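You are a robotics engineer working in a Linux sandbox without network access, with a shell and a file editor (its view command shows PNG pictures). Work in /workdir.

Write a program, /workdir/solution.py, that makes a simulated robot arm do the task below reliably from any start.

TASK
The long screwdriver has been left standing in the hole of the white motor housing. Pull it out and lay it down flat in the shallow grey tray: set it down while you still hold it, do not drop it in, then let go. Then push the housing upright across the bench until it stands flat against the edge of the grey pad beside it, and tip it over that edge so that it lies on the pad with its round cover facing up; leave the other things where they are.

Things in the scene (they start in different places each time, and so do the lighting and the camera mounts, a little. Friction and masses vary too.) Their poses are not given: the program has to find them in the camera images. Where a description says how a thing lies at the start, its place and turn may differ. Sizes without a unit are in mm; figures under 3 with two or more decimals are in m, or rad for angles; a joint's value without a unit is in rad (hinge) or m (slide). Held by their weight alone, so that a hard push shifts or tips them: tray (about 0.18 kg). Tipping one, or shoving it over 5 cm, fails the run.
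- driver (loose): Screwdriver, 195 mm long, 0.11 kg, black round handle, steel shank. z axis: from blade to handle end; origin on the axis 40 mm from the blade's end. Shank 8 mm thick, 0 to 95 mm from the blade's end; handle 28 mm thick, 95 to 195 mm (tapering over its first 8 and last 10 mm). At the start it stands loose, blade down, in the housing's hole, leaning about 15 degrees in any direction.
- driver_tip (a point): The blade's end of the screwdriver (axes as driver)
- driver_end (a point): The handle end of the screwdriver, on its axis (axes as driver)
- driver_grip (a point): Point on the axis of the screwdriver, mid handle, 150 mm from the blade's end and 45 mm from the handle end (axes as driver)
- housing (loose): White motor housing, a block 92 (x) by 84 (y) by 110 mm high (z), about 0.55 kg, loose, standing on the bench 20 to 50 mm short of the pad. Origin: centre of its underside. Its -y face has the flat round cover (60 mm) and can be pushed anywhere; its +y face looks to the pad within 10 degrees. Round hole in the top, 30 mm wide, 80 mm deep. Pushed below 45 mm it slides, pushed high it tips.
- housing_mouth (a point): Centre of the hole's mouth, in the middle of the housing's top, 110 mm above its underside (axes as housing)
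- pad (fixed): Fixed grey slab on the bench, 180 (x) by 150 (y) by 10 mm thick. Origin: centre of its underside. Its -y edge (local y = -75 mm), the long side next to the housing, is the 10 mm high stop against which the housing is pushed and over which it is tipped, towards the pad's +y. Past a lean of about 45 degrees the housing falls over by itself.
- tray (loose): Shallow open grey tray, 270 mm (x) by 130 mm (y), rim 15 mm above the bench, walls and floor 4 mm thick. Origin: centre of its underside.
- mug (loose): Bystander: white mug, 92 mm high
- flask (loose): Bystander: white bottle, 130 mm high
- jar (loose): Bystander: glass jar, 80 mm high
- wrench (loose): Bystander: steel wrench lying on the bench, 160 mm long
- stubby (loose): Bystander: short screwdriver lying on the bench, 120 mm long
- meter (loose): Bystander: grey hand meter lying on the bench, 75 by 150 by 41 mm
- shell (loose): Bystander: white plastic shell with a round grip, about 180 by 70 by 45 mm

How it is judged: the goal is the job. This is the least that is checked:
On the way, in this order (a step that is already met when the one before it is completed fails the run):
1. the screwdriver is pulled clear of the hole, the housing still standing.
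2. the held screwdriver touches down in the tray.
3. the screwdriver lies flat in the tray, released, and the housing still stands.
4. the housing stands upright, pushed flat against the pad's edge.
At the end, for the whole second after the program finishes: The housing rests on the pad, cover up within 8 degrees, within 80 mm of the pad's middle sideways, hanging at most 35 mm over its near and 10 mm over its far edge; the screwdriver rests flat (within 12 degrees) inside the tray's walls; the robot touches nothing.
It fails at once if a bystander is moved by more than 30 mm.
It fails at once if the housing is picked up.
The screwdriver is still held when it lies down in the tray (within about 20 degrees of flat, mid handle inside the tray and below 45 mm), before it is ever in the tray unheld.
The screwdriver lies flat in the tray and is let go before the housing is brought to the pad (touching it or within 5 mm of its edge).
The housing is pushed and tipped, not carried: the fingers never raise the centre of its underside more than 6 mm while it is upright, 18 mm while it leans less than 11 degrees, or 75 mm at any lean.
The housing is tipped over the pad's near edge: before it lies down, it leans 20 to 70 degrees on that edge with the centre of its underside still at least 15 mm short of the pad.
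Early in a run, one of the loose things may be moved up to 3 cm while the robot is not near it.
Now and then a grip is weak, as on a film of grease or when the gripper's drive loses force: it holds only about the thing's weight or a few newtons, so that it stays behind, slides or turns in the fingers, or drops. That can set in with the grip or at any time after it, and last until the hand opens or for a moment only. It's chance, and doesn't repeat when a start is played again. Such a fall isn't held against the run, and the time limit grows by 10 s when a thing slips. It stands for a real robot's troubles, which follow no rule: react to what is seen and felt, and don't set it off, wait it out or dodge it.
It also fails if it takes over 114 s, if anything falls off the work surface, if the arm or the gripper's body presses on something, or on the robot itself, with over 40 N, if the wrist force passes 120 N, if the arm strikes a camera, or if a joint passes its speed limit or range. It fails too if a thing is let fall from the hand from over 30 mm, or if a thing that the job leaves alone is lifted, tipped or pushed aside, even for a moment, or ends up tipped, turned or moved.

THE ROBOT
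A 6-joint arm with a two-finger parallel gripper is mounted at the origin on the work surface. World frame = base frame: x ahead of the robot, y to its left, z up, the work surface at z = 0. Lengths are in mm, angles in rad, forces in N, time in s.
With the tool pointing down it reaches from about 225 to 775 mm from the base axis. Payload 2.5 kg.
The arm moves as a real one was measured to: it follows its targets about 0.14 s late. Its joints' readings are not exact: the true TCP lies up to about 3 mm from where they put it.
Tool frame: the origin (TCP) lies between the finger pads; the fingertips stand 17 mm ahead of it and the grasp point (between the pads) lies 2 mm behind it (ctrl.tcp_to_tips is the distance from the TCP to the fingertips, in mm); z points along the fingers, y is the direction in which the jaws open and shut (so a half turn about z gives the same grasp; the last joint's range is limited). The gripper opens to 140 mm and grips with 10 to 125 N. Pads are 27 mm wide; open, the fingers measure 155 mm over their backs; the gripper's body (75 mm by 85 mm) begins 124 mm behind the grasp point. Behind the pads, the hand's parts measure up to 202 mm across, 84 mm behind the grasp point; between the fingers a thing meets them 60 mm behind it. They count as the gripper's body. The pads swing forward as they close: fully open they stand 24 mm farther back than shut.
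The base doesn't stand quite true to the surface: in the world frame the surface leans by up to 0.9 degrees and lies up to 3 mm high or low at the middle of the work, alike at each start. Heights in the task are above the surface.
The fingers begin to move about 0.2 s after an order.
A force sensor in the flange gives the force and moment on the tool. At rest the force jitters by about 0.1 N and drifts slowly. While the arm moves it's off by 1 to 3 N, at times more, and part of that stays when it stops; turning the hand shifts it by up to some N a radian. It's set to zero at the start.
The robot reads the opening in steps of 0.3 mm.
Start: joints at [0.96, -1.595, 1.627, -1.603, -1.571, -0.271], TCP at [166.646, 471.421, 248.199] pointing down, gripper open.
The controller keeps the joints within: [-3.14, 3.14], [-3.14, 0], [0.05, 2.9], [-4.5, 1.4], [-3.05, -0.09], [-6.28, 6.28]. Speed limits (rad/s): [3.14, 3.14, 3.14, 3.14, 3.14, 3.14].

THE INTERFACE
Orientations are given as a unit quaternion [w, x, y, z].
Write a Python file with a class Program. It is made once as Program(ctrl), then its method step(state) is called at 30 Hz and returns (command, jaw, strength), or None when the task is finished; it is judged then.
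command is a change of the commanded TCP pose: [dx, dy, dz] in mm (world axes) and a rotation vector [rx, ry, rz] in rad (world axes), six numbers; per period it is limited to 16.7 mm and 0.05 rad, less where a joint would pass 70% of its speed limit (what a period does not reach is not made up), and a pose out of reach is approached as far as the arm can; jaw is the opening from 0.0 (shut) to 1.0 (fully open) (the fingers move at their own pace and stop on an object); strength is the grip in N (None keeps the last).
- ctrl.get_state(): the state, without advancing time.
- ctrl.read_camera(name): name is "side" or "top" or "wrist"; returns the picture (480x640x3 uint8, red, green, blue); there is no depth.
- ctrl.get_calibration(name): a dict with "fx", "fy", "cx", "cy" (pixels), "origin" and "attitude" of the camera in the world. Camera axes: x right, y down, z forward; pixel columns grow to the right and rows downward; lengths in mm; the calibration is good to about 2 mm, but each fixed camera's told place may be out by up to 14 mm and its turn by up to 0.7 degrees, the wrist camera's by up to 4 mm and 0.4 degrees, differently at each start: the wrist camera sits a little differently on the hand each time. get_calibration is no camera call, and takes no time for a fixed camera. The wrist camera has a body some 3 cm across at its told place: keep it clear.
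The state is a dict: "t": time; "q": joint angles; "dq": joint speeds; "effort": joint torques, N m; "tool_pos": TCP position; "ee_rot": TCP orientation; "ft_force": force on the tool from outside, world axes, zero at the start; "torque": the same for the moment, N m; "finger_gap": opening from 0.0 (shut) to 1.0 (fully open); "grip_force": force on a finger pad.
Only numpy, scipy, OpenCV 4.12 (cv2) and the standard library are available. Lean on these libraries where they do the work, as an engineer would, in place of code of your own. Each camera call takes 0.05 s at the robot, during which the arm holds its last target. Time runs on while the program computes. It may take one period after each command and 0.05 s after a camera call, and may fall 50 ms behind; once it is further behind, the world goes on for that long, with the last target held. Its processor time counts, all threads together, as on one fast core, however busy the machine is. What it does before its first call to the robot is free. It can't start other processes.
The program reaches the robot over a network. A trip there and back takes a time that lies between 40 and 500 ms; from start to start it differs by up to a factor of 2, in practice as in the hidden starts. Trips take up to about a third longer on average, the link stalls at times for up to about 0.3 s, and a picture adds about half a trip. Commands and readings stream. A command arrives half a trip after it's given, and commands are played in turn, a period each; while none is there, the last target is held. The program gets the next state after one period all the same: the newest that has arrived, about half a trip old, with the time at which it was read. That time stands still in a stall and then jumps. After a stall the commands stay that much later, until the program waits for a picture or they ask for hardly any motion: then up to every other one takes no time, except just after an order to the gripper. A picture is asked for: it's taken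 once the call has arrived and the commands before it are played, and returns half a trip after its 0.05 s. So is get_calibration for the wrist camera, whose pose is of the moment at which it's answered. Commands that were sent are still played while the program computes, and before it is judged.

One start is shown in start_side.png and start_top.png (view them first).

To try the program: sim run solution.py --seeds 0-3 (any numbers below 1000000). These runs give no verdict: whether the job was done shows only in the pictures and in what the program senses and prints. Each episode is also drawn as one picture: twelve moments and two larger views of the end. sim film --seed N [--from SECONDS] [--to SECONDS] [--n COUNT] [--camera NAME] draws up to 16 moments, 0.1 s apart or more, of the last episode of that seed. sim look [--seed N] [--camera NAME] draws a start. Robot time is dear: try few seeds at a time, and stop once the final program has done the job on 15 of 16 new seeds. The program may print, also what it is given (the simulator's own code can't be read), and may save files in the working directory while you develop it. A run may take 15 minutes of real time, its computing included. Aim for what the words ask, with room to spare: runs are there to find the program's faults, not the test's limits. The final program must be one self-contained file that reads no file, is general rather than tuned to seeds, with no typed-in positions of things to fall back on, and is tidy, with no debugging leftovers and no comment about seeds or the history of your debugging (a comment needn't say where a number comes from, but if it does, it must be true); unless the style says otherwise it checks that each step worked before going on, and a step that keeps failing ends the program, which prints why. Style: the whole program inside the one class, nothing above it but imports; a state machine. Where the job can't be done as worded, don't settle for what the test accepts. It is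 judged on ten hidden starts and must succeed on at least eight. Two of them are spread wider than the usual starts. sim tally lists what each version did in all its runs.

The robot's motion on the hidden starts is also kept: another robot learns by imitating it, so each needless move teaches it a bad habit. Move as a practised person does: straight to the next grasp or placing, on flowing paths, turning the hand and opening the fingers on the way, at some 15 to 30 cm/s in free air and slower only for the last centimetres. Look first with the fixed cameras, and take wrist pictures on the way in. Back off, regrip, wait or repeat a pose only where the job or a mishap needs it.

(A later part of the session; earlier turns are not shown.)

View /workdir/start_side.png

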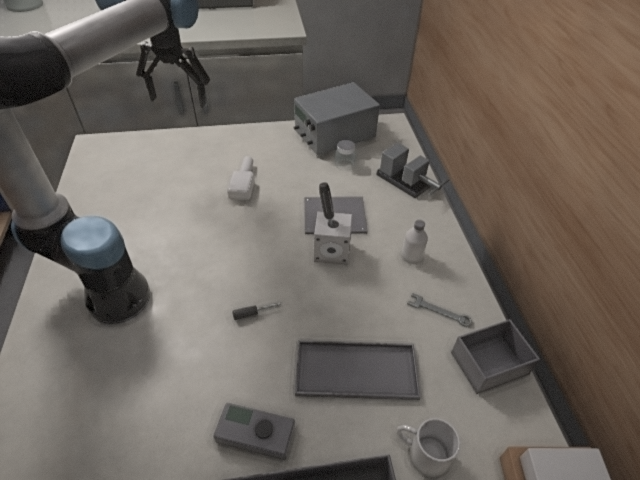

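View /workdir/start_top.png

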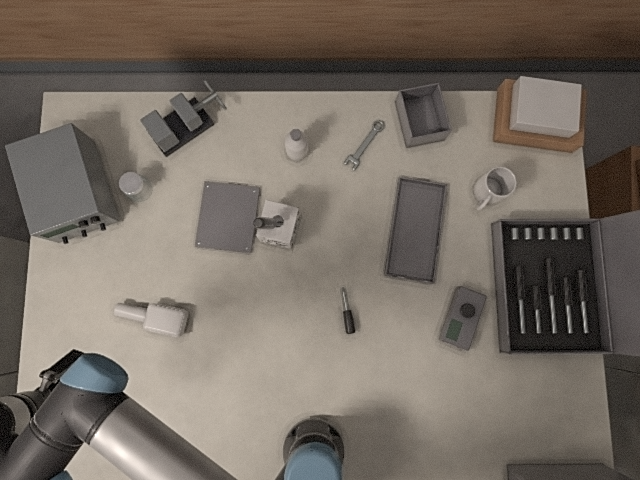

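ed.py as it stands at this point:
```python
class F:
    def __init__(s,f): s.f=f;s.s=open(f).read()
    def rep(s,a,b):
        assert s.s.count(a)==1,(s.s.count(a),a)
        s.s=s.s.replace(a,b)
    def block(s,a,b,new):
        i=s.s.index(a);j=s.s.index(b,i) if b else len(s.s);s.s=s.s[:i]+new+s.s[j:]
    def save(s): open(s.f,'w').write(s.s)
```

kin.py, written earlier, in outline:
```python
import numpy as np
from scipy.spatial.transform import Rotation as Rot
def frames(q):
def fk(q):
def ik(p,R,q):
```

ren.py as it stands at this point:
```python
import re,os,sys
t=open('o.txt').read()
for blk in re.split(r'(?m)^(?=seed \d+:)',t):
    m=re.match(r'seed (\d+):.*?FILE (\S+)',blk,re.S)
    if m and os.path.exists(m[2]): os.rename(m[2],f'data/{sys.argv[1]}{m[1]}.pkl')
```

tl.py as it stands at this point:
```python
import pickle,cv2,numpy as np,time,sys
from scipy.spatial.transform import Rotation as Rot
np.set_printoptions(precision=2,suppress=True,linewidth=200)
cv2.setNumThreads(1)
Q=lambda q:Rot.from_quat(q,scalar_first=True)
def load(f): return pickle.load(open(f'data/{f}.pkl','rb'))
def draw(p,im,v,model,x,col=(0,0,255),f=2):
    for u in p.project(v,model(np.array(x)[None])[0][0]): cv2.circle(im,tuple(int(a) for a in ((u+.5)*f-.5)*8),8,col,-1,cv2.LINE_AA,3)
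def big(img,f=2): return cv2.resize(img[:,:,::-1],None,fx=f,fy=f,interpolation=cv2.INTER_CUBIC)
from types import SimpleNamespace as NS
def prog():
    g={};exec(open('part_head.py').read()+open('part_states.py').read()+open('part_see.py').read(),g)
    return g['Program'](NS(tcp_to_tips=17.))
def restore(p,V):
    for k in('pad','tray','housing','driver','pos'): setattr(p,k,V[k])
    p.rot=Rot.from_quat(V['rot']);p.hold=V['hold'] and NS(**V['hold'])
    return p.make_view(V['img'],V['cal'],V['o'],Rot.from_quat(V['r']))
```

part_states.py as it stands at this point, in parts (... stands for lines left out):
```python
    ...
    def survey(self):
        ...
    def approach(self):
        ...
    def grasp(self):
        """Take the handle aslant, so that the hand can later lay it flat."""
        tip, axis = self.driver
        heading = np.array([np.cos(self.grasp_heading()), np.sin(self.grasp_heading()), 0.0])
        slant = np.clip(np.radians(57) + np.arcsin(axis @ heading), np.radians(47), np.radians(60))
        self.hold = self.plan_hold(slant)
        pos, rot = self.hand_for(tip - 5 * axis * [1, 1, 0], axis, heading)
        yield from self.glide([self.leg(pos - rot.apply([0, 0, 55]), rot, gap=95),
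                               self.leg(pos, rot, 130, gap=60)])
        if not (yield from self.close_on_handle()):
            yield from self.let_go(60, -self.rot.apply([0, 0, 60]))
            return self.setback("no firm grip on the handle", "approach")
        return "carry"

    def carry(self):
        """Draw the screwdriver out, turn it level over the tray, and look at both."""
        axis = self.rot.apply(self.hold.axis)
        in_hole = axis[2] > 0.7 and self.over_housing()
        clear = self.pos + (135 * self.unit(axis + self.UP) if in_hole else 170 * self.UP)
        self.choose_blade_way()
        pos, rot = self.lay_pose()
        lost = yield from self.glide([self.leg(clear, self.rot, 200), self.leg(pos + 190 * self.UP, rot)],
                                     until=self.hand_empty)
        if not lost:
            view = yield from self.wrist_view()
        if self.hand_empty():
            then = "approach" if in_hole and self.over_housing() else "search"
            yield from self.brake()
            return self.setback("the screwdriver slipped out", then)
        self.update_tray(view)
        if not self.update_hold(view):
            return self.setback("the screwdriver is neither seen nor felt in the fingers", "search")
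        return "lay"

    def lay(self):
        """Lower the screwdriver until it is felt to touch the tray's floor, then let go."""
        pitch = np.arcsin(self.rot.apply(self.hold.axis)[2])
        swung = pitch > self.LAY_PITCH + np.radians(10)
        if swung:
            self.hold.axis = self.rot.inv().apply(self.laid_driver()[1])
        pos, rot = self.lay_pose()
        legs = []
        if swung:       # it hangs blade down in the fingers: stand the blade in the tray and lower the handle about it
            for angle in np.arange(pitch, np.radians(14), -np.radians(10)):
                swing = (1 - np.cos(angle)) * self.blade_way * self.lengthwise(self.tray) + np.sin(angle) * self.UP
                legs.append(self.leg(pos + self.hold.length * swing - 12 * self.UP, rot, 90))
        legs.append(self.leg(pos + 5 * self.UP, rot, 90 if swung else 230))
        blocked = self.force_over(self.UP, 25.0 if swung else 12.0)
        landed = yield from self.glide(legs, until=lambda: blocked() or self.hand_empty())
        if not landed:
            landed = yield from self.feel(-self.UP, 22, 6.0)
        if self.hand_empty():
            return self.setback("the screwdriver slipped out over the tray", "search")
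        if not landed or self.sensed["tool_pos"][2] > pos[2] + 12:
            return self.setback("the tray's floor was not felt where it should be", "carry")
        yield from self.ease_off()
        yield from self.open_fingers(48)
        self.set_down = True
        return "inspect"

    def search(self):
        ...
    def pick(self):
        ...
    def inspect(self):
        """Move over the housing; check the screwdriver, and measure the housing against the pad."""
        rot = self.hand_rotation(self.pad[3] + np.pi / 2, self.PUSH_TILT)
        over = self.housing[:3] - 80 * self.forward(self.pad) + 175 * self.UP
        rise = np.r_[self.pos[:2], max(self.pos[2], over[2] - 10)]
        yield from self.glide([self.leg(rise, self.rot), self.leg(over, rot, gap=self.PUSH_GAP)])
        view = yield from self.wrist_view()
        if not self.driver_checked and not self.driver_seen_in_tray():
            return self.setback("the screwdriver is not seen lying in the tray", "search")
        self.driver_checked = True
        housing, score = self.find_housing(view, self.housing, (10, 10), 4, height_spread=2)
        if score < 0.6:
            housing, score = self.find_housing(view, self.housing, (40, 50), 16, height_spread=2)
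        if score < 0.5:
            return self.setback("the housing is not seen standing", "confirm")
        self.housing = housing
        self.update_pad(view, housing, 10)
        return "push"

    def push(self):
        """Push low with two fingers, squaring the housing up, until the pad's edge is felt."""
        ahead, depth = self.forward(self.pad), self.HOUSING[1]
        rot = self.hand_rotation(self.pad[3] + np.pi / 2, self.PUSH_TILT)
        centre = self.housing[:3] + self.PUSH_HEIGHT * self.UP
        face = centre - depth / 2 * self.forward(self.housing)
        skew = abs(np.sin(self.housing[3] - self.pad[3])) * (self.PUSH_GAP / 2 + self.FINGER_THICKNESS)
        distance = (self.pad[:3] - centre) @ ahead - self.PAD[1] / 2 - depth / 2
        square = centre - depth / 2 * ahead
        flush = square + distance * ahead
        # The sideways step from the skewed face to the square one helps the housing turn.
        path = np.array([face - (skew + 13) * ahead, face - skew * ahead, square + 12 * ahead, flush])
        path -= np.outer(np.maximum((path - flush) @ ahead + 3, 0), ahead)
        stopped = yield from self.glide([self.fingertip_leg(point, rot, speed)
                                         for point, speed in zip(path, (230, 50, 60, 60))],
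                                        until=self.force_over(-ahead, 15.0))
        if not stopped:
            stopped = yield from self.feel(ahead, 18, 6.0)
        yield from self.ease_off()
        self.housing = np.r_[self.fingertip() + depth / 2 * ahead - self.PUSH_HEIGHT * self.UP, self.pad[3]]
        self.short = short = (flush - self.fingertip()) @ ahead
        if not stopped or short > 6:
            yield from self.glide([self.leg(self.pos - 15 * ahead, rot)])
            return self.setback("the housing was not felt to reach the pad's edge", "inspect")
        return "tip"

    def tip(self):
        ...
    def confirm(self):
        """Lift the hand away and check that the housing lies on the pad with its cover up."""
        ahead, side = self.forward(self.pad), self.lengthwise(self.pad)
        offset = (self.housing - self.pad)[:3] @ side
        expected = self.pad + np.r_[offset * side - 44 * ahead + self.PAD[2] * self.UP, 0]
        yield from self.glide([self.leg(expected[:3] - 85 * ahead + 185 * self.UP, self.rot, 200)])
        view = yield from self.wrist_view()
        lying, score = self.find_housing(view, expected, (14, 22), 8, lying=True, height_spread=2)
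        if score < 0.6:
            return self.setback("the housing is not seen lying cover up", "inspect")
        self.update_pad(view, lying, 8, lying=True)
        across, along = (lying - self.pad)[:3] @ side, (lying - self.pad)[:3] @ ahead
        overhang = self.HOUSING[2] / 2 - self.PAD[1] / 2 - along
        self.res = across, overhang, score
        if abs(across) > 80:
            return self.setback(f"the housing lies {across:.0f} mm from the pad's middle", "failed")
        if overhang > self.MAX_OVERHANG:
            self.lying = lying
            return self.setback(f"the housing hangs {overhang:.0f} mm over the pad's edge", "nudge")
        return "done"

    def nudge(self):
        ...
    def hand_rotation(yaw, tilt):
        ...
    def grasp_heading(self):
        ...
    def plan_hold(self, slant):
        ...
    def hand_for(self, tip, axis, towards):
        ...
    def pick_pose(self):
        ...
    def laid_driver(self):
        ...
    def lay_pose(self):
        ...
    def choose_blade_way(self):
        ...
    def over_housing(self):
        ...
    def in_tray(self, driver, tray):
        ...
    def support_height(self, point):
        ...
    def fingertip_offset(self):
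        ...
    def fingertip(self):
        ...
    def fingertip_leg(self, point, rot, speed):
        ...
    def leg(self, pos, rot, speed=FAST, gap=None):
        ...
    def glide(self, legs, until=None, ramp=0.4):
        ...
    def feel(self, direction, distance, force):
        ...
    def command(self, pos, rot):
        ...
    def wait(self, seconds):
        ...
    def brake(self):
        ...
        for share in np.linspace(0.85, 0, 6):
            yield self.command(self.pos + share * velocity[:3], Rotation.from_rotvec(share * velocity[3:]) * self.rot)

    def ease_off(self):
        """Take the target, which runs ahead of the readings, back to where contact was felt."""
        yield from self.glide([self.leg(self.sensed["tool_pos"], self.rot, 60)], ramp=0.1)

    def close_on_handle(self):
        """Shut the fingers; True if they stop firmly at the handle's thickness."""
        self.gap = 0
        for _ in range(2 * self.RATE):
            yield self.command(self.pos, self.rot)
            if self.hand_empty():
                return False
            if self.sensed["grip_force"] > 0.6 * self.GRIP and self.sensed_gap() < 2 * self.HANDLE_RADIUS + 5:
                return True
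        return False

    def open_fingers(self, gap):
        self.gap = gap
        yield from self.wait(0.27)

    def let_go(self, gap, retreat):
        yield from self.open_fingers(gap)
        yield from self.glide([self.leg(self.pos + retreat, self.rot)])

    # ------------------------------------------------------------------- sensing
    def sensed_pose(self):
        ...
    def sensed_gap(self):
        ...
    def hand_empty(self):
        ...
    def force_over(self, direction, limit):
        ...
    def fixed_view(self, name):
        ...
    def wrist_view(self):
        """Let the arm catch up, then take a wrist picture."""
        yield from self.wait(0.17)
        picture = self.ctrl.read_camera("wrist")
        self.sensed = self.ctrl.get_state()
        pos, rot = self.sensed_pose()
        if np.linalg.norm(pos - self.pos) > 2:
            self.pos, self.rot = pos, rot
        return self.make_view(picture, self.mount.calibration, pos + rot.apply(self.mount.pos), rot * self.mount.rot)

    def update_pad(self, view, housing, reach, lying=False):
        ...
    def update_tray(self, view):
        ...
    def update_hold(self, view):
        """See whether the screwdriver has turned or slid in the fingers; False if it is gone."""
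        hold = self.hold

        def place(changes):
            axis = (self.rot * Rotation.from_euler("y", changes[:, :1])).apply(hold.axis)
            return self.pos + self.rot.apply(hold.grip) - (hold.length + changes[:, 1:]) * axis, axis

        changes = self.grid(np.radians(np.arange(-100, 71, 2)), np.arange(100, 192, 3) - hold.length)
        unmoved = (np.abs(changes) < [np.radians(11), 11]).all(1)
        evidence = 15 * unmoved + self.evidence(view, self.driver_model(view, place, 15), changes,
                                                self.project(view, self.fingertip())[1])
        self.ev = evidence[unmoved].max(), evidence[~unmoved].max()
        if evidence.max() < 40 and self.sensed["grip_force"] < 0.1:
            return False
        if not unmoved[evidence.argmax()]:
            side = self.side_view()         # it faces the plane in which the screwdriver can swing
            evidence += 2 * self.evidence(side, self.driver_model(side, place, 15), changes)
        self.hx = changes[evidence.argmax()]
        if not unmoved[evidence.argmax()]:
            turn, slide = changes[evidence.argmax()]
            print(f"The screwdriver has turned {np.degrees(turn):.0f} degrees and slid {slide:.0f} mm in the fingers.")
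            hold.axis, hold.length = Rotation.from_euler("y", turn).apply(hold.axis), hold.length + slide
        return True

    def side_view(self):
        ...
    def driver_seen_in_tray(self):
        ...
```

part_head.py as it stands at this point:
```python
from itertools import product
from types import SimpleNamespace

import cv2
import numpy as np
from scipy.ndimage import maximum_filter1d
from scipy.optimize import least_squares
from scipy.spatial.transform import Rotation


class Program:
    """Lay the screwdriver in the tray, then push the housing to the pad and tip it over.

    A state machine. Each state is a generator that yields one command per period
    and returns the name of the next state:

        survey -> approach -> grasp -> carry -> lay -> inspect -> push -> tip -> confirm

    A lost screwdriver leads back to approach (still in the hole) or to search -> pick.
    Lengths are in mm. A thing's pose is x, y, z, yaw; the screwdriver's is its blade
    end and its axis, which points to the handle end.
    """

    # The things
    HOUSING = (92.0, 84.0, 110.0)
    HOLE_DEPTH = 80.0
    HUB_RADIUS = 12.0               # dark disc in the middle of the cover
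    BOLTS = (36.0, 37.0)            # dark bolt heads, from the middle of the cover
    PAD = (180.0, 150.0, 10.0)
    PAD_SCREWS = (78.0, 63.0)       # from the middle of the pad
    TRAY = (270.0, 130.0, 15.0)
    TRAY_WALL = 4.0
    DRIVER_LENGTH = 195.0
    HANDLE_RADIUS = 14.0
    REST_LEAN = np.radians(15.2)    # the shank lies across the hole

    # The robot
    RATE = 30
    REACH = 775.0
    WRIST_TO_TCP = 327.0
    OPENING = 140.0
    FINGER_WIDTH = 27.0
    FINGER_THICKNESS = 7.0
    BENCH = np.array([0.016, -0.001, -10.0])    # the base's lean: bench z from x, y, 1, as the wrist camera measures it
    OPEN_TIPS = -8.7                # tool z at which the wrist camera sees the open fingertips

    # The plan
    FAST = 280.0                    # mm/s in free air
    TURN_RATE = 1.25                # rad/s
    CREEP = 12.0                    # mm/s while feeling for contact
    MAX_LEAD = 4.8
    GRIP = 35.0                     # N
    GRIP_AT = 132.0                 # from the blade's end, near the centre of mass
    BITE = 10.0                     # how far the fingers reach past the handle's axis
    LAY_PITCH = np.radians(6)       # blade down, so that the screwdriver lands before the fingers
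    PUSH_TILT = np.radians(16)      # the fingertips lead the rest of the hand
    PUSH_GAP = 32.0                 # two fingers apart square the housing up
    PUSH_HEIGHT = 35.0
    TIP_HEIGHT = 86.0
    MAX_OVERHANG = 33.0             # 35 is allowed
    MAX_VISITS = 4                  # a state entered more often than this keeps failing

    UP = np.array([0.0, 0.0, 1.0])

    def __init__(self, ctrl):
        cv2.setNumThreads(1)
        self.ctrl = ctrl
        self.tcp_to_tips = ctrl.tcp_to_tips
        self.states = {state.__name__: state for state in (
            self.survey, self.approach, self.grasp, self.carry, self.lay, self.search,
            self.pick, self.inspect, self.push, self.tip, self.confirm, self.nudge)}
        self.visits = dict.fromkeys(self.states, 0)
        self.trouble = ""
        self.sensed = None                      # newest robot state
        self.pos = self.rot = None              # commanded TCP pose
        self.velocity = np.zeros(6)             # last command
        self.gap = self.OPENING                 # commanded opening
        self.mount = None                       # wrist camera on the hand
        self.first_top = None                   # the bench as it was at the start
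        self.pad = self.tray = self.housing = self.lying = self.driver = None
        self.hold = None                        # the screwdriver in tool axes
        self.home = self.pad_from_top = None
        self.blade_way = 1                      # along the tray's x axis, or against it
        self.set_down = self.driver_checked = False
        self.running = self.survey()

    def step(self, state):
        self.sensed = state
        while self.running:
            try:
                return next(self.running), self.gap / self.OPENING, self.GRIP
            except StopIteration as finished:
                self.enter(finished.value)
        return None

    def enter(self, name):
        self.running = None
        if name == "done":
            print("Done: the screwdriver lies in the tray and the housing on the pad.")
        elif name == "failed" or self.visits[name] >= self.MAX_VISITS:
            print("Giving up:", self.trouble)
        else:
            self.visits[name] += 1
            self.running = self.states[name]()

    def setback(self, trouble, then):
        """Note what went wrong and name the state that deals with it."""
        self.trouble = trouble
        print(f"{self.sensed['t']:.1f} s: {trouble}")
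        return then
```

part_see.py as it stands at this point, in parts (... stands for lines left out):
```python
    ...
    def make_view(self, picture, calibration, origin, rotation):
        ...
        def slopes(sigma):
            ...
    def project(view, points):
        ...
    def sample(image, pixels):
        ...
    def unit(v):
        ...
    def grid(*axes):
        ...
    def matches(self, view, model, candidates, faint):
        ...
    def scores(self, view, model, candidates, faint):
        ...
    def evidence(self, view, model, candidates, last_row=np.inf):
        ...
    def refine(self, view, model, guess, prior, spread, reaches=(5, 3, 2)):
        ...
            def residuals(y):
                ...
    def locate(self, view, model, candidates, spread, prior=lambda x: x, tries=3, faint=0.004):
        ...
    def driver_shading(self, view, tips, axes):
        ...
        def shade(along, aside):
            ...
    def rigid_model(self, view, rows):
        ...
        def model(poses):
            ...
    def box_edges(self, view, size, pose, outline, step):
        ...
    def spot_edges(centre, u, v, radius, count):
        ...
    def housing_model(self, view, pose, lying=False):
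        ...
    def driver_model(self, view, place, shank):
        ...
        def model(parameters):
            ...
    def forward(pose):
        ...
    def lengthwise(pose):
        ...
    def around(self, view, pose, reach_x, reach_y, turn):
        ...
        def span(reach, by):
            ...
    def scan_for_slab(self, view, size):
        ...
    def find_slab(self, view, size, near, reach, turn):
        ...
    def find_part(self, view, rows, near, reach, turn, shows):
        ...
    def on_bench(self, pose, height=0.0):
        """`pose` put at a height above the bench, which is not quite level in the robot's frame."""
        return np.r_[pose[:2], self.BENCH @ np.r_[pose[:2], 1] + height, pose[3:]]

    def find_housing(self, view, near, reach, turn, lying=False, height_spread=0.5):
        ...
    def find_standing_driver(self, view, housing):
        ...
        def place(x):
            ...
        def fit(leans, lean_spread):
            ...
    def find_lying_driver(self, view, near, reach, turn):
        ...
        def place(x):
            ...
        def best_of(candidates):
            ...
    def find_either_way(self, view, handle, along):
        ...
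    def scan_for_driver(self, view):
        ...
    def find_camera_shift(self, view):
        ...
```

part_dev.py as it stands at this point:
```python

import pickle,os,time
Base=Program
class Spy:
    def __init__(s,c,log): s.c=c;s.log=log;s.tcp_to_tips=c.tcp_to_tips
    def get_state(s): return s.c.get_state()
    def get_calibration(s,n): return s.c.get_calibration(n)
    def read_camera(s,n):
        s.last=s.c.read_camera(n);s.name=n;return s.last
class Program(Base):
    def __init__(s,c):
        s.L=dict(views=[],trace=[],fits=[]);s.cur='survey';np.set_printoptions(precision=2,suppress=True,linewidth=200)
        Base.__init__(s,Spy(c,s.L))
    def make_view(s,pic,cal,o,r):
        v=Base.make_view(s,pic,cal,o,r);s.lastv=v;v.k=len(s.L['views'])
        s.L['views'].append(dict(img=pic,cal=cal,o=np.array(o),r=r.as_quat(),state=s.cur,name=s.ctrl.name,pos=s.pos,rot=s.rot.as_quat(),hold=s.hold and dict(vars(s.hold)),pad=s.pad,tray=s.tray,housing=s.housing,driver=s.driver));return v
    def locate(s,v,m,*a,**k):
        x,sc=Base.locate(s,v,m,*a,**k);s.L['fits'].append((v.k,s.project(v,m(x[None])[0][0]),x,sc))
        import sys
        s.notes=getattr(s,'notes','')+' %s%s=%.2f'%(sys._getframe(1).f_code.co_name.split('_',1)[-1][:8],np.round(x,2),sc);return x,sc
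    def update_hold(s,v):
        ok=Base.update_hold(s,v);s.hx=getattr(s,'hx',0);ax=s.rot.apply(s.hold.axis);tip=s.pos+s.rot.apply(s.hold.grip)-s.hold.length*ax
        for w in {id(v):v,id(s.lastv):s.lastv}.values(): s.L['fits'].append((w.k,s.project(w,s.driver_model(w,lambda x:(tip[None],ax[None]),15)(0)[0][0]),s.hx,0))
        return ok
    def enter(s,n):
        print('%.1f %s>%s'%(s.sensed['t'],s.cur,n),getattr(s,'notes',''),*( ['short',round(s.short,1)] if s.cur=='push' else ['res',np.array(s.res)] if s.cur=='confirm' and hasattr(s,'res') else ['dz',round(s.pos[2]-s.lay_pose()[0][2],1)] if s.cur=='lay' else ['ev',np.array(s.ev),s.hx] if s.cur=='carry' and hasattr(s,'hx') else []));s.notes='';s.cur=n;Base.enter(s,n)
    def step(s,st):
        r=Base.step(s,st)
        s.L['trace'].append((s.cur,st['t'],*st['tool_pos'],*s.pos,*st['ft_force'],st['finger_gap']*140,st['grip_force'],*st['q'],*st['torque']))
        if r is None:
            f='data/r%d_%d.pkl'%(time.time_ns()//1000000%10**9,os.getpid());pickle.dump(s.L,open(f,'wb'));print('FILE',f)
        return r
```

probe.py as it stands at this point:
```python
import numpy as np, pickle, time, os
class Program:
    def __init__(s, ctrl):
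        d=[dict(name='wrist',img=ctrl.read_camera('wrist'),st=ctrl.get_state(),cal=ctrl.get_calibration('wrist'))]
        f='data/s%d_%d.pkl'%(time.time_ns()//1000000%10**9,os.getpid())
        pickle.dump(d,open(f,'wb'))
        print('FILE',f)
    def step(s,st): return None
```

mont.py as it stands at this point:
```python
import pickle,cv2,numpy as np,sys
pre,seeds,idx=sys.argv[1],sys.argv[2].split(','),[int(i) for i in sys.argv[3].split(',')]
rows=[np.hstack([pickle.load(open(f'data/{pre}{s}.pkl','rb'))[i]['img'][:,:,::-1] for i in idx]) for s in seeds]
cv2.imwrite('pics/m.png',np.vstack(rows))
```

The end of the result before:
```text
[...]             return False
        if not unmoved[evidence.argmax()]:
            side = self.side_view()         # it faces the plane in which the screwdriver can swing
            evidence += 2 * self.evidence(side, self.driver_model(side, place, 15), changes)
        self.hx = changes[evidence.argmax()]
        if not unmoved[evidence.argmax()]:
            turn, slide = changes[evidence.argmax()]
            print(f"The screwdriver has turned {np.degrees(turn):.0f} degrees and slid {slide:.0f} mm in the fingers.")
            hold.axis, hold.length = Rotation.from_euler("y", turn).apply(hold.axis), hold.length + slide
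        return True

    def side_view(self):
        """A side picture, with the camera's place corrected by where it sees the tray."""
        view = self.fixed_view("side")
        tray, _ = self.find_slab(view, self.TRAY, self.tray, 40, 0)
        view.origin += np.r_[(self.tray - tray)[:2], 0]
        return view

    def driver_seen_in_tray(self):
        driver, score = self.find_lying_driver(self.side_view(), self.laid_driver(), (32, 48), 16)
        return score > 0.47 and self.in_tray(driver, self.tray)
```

```bash
cd /workdir; python3 - <<'E'
from ed import F
f=F('part_states.py')
f.rep("(135 * self.unit","(148 * self.unit")
f.rep("legs.append(self.leg(pos + 5 * self.UP","legs.append(self.leg(pos + 4 * self.UP")
f.rep("self.open_fingers(48)","self.open_fingers(42)")
f.s=f.s.replace("gap=52","gap=58").replace("let_go(52","let_go(58")
f.rep('''        if score < 0.6:
            housing, score = self.find_housing(view, self.housing, (40, 50), 16, height_spread=2)
''','''        if score < 0.72:
            housing, score = max((housing, score), self.find_housing(view, self.housing, (40, 50), 16, height_spread=2),
                                 key=lambda found: found[1])
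''')
f.block("    def close_on_handle","    def open_fingers",'''    def close_on_handle(self):
        """Shut the fingers; True if they stop firmly at the handle's thickness."""
        self.gap = 0
        met = np.inf
        for _ in range(2 * self.RATE):
            yield self.command(self.pos, self.rot)
            if self.hand_empty() or self.sensed["t"] > met + 0.3:
                break
            if self.sensed_gap() < 2 * self.HANDLE_RADIUS + 3:
                met = min(met, self.sensed["t"])
                if self.sensed["grip_force"] > 0.6 * self.GRIP:
                    return True
        return False

''')
f.rep('''        self.gap = gap
        yield from self.wait(0.27)''','''        """Order the fingers open and give them the time they take to start."""
        self.gap = gap
        yield from self.wait(0.27)''')
f.rep("        self.short = short = (flush - self.fingertip()) @ ahead\n        if not stopped or short > 6:","        if not stopped or (flush - self.fingertip()) @ ahead > 6:")
f.rep("        self.res = across, overhang, score\n","")
f.rep("        self.ev = evidence[unmoved].max(), evidence[~unmoved].max()\n","")
f.rep("        self.hx = changes[evidence.argmax()]\n","")
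f.rep('''            return self.setback(f"the housing hangs {overhang:.0f} mm over the pad's edge", "nudge")
''','''            return self.setback(f"the housing hangs {overhang:.0f} mm over the pad's edge", "nudge")
        print(f"The housing lies {across:.0f} mm from the pad's middle and {overhang:.1f} mm over its near edge.")
''')
f.rep("        pos, rot = self.hand_for(tip - 5 * axis * [1, 1, 0], axis, heading)","        # Aim a little off the side it rests on, so that closing lifts it from the rim and does not press it there.\n        pos, rot = self.hand_for(tip - 5 * axis * [1, 1, 0], axis, heading)")
f.rep("""        if not lost:
            view = yield from self.wrist_view()
""","""        view = None if lost else (yield from self.wrist_view())
""")
f.rep("        if np.linalg.norm(pos - self.pos) > 2:\n","        if np.linalg.norm(pos - self.pos) > 2:      # the arm could not follow, and that is not made up\n")
f.save()
f=F('part_head.py')
f.rep("    MAX_LEAD = 4.8\n","    MAX_LEAD = 4.8                  # of the target over the readings while feeling\n")
f.rep("    BENCH = np.array([0.016, -0.001, -10.0])    # the base's lean: bench z from x, y, 1, as the wrist camera measures it\n","    BENCH = (0.016, -0.001, -10.0)  # calibration of the base's lean: the bench's z from x, y and 1\n")
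f.rep("        self.home = self.pad_from_top = None\n","        self.home = None                        # start pose, clear of the top camera's view\n        self.pad_from_top = None                # where the top camera puts the pad\n")
f.rep("        self.set_down = self.driver_checked = False\n","        self.set_down = False                   # the screwdriver was released after touching down\n        self.driver_checked = False             # and has been seen in the tray since\n")
f.save()
f=F('part_see.py');f.rep("self.BENCH @ np.r_[pose[:2], 1]","np.dot(self.BENCH, [*pose[:2], 1])");f.save()
f=F('part_dev.py')
f.block("    def update_hold","    def enter","")
f.block("*( ['short'",";s.notes=''","*(['dz',round(s.pos[2]-s.lay_pose()[0][2],1)] if s.cur=='lay' else []))")
f.save()
E
cat > sweep.py <<'E'
from tl import *
import kin,io,contextlib
from multiprocessing import Pool
def run(seed):
    r=np.random.default_rng(seed);p=prog();U=lambda a,b:a+(b-a)*r.beta(.5,.5)
    yaw=U(-.4,.4);h=np.array([U(400,710),U(-90,260),0,yaw+U(-.2,.2)]);p.housing=h;p.pad=np.r_[h[:3]+150*p.forward([0,0,0,yaw]),yaw]
    p.tray=np.array([U(420,690),min(U(-380,-70),h[1]-140),0,U(-.4,.4)]);a=r.uniform(0,6.28);ax=np.array([.26*np.cos(a),.26*np.sin(a),.965]);drv=(h[:3]+[0,0,70]-41*ax,ax)
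    p.pos,R=kin.fk(kin.q0);p.rot=Rot.from_matrix(R)
    def wv():
        yield from p.wait(.1)
    p.wrist_view=wv;p.find_housing=lambda v,n,*a,**k:(n,1);p.update_pad=lambda*a,**k:0;p.update_tray=lambda v:0;p.update_hold=lambda v:1;p.find_standing_driver=lambda*a:(drv,1);p.driver_seen_in_tray=lambda:1
    def feel(d,*a):
        yield from p.glide([p.leg(p.pos+3*d,p.rot,12)]);return True
    p.feel=feel;p.running=p.approach();q=kin.q0;Qs=[];o=dict(base=1e9,low=1e9,err=0,cam=1e9)
    with contextlib.redirect_stdout(io.StringIO()):
      while p.step(dict(t=0,tool_pos=p.pos,ft_force=np.zeros(3),finger_gap=max(p.gap,25)/140,grip_force=35)) is not None:
        q=kin.ik(p.pos,p.rot.as_matrix(),q);Qs.append(q);F=kin.frames(q)
        o['err']=max(o['err'],np.linalg.norm(kin.fk(q)[0]-p.pos));o['base']=min(o['base'],np.linalg.norm(F[2][:3,3]-[0,0,162]));o['low']=min(o['low'],*[F[i][2,3] for i in(2,3,4)]);o['cam']=min(o['cam'],(p.pos+p.rot.apply([82,-15,-207]))[2])
    Qs=np.array(Qs);return np.r_[Qs.min(0),Qs.max(0),np.abs(np.diff(Qs,axis=0)).max()*30,o['err'],o['base'],o['low'],o['cam'],p.blade_way,h[:2],p.tray[:2],p.tray[3],p.visits['confirm']]
if __name__=='__main__':
    A=np.array(Pool(4).map(run,range(240)))
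    print('qmin',A[:,:6].min(0),'qmax',A[:,6:12].max(0));print('speed err',A[:,12:14].max(0),'base low cam',A[:,14:17].min(0),'inward',(A[:,17]<0).mean(),A[:,-1].min())
    for c,sg in((12,-1),(13,-1),(14,1),(15,1),(2,1)):print(c);print(A[np.argsort(sg*A[:,c])[:3]][:,[2,8,4,*range(12,23)]])
E
OMP_NUM_THREADS=1 python3 sweep.py
cat > probe.py <<'E'
import pickle, time, os
class Program:
    def __init__(s, ctrl):
        d=dict(top=ctrl.read_camera('top'),top_cal=ctrl.get_calibration('top'))
        f='data/s%d_%d.pkl'%(time.time_ns()//1000000%10**9,os.getpid())
        pickle.dump(d,open(f,'wb'))
        print('FILE',f)
    def step(s,st): return None
E
sim run probe.py --seeds 24-63 > o.txt; python3 ren.py start
cat > t9.py <<'E'
from tl import *
p=prog();ims=[];A=[]
for s in range(24,64):
    D=load(f'start{s}');c=D['top_cal'];v=p.make_view(D['top'],c,c['origin'],Q(c['attitude']))
    pad,a=p.find_slab(v,p.PAD,p.scan_for_slab(v,p.PAD),0,2);tray,b=p.find_slab(v,p.TRAY,p.scan_for_slab(v,p.TRAY),0,2)
    h,cc=p.find_housing(v,pad-np.r_[p.forward(pad)*153,0],(48,30),12);A.append(np.r_[pad,tray,h,a,b,cc])
    im=big(D['top'],1)
    for m,x in((p.housing_model(v,h),h),(p.rigid_model(v,p.box_edges(v,p.PAD,pad,True,20)),pad),(p.rigid_model(v,p.box_edges(v,p.TRAY,tray,True,20)),tray)):draw(p,im,v,m,x,f=1)
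    im=im[120:340,130:510].copy();cv2.putText(im,str(s),(3,18),0,.6,(0,255,255),2);ims.append(im)
print(np.min(A,0),np.max(A,0),sep='\n')
cv2.imwrite('pics/m.png',np.vstack([np.hstack(ims[i:i+5]) for i in range(0,40,5)]))
E
python3 t9.py
```

View /workdir/pics/m.png

```text
qmin [-1.42 -2.26  0.69 -3.29 -2.65 -3.61] qmax [ 1.03 -0.78  2.69 -0.81 -0.93  0.08]
speed err [2.24 0.  ] base low cam [187.78 235.27 181.47] inward 0.09166666666666666 1.0
12
[[   1.12    2.44   -2.58    2.24    0.    284.28  308.81  197.96   -1.    408.52   91.95  427.1  -167.16   -0.4 ]
 [   1.29    2.15   -2.52    2.18    0.    390.97  290.45  201.65    1.    643.54  257.07  498.01 -374.43   -0.18]
 [   1.28    2.59   -2.51    2.17    0.    225.64  293.87  204.3     1.    685.25  104.27  461.47  -70.22    0.04]]
13
[[   1.38    2.52   -2.49    2.11    0.    250.58  292.34  209.06    1.    641.36  162.73  486.41 -101.08   -0.4 ]
 [   1.6     2.37   -2.63    1.4     0.    309.21  282.28  186.96    1.    400.94  120.79  513.6  -216.89    0.29]
 [   1.37    2.61   -2.41    1.96    0.    216.96  294.83  225.13    1.    647.81  151.91  440.63 -144.88   -0.36]]
14
[[   1.63    2.69   -2.62    1.52    0.    187.78  251.91  187.5     1.    418.51  -76.04  461.53 -216.04   -0.22]
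 [   1.46    2.66   -2.65    1.39    0.    195.98  275.93  181.81    1.    535.93  245.32  469.58  -91.25    0.27]
 [   1.39    2.65   -2.65    1.32    0.    202.4   245.64  181.61    1.    594.36  244.52  471.98 -240.8    -0.33]]
15
[[   1.03    2.47   -2.62    1.17    0.    270.9   235.27  193.82    1.    707.75  259.36  582.97  -70.73   -0.36]
 [   1.53    2.35   -2.64    1.43    0.    314.92  235.45  183.29    1.    574.52   83.31  622.81  -70.33   -0.39]
 [   1.43    2.13   -2.64    1.47    0.    395.37  236.94  186.65    1.    596.55  -64.74  689.92 -204.74   -0.28]]
2
[[   0.69    2.35   -2.36    1.76    0.    316.53  330.4   236.29    1.    698.75  -70.52  433.83 -210.52    0.39]
 [   0.72    1.66   -2.34    1.47    0.    551.96  323.21  245.31    1.    698.85  -48.83  629.39 -379.97    0.4 ]
 [   0.75    2.32   -2.47    1.44    0.    328.01  329.09  231.78    1.    709.54   24.19  427.26 -254.09    0.3 ]]
[ 459.46   98.6     0.     -0.22  418.16 -355.24   -0.04   -0.24  438.15  -47.51   -3.12   -0.39    0.55    0.9     0.63]
[ 696.15  363.26    0.07    0.24  616.44 -131.67    0.09    0.23  701.13  200.54    1.14    0.36    0.97    0.98    0.82]
```

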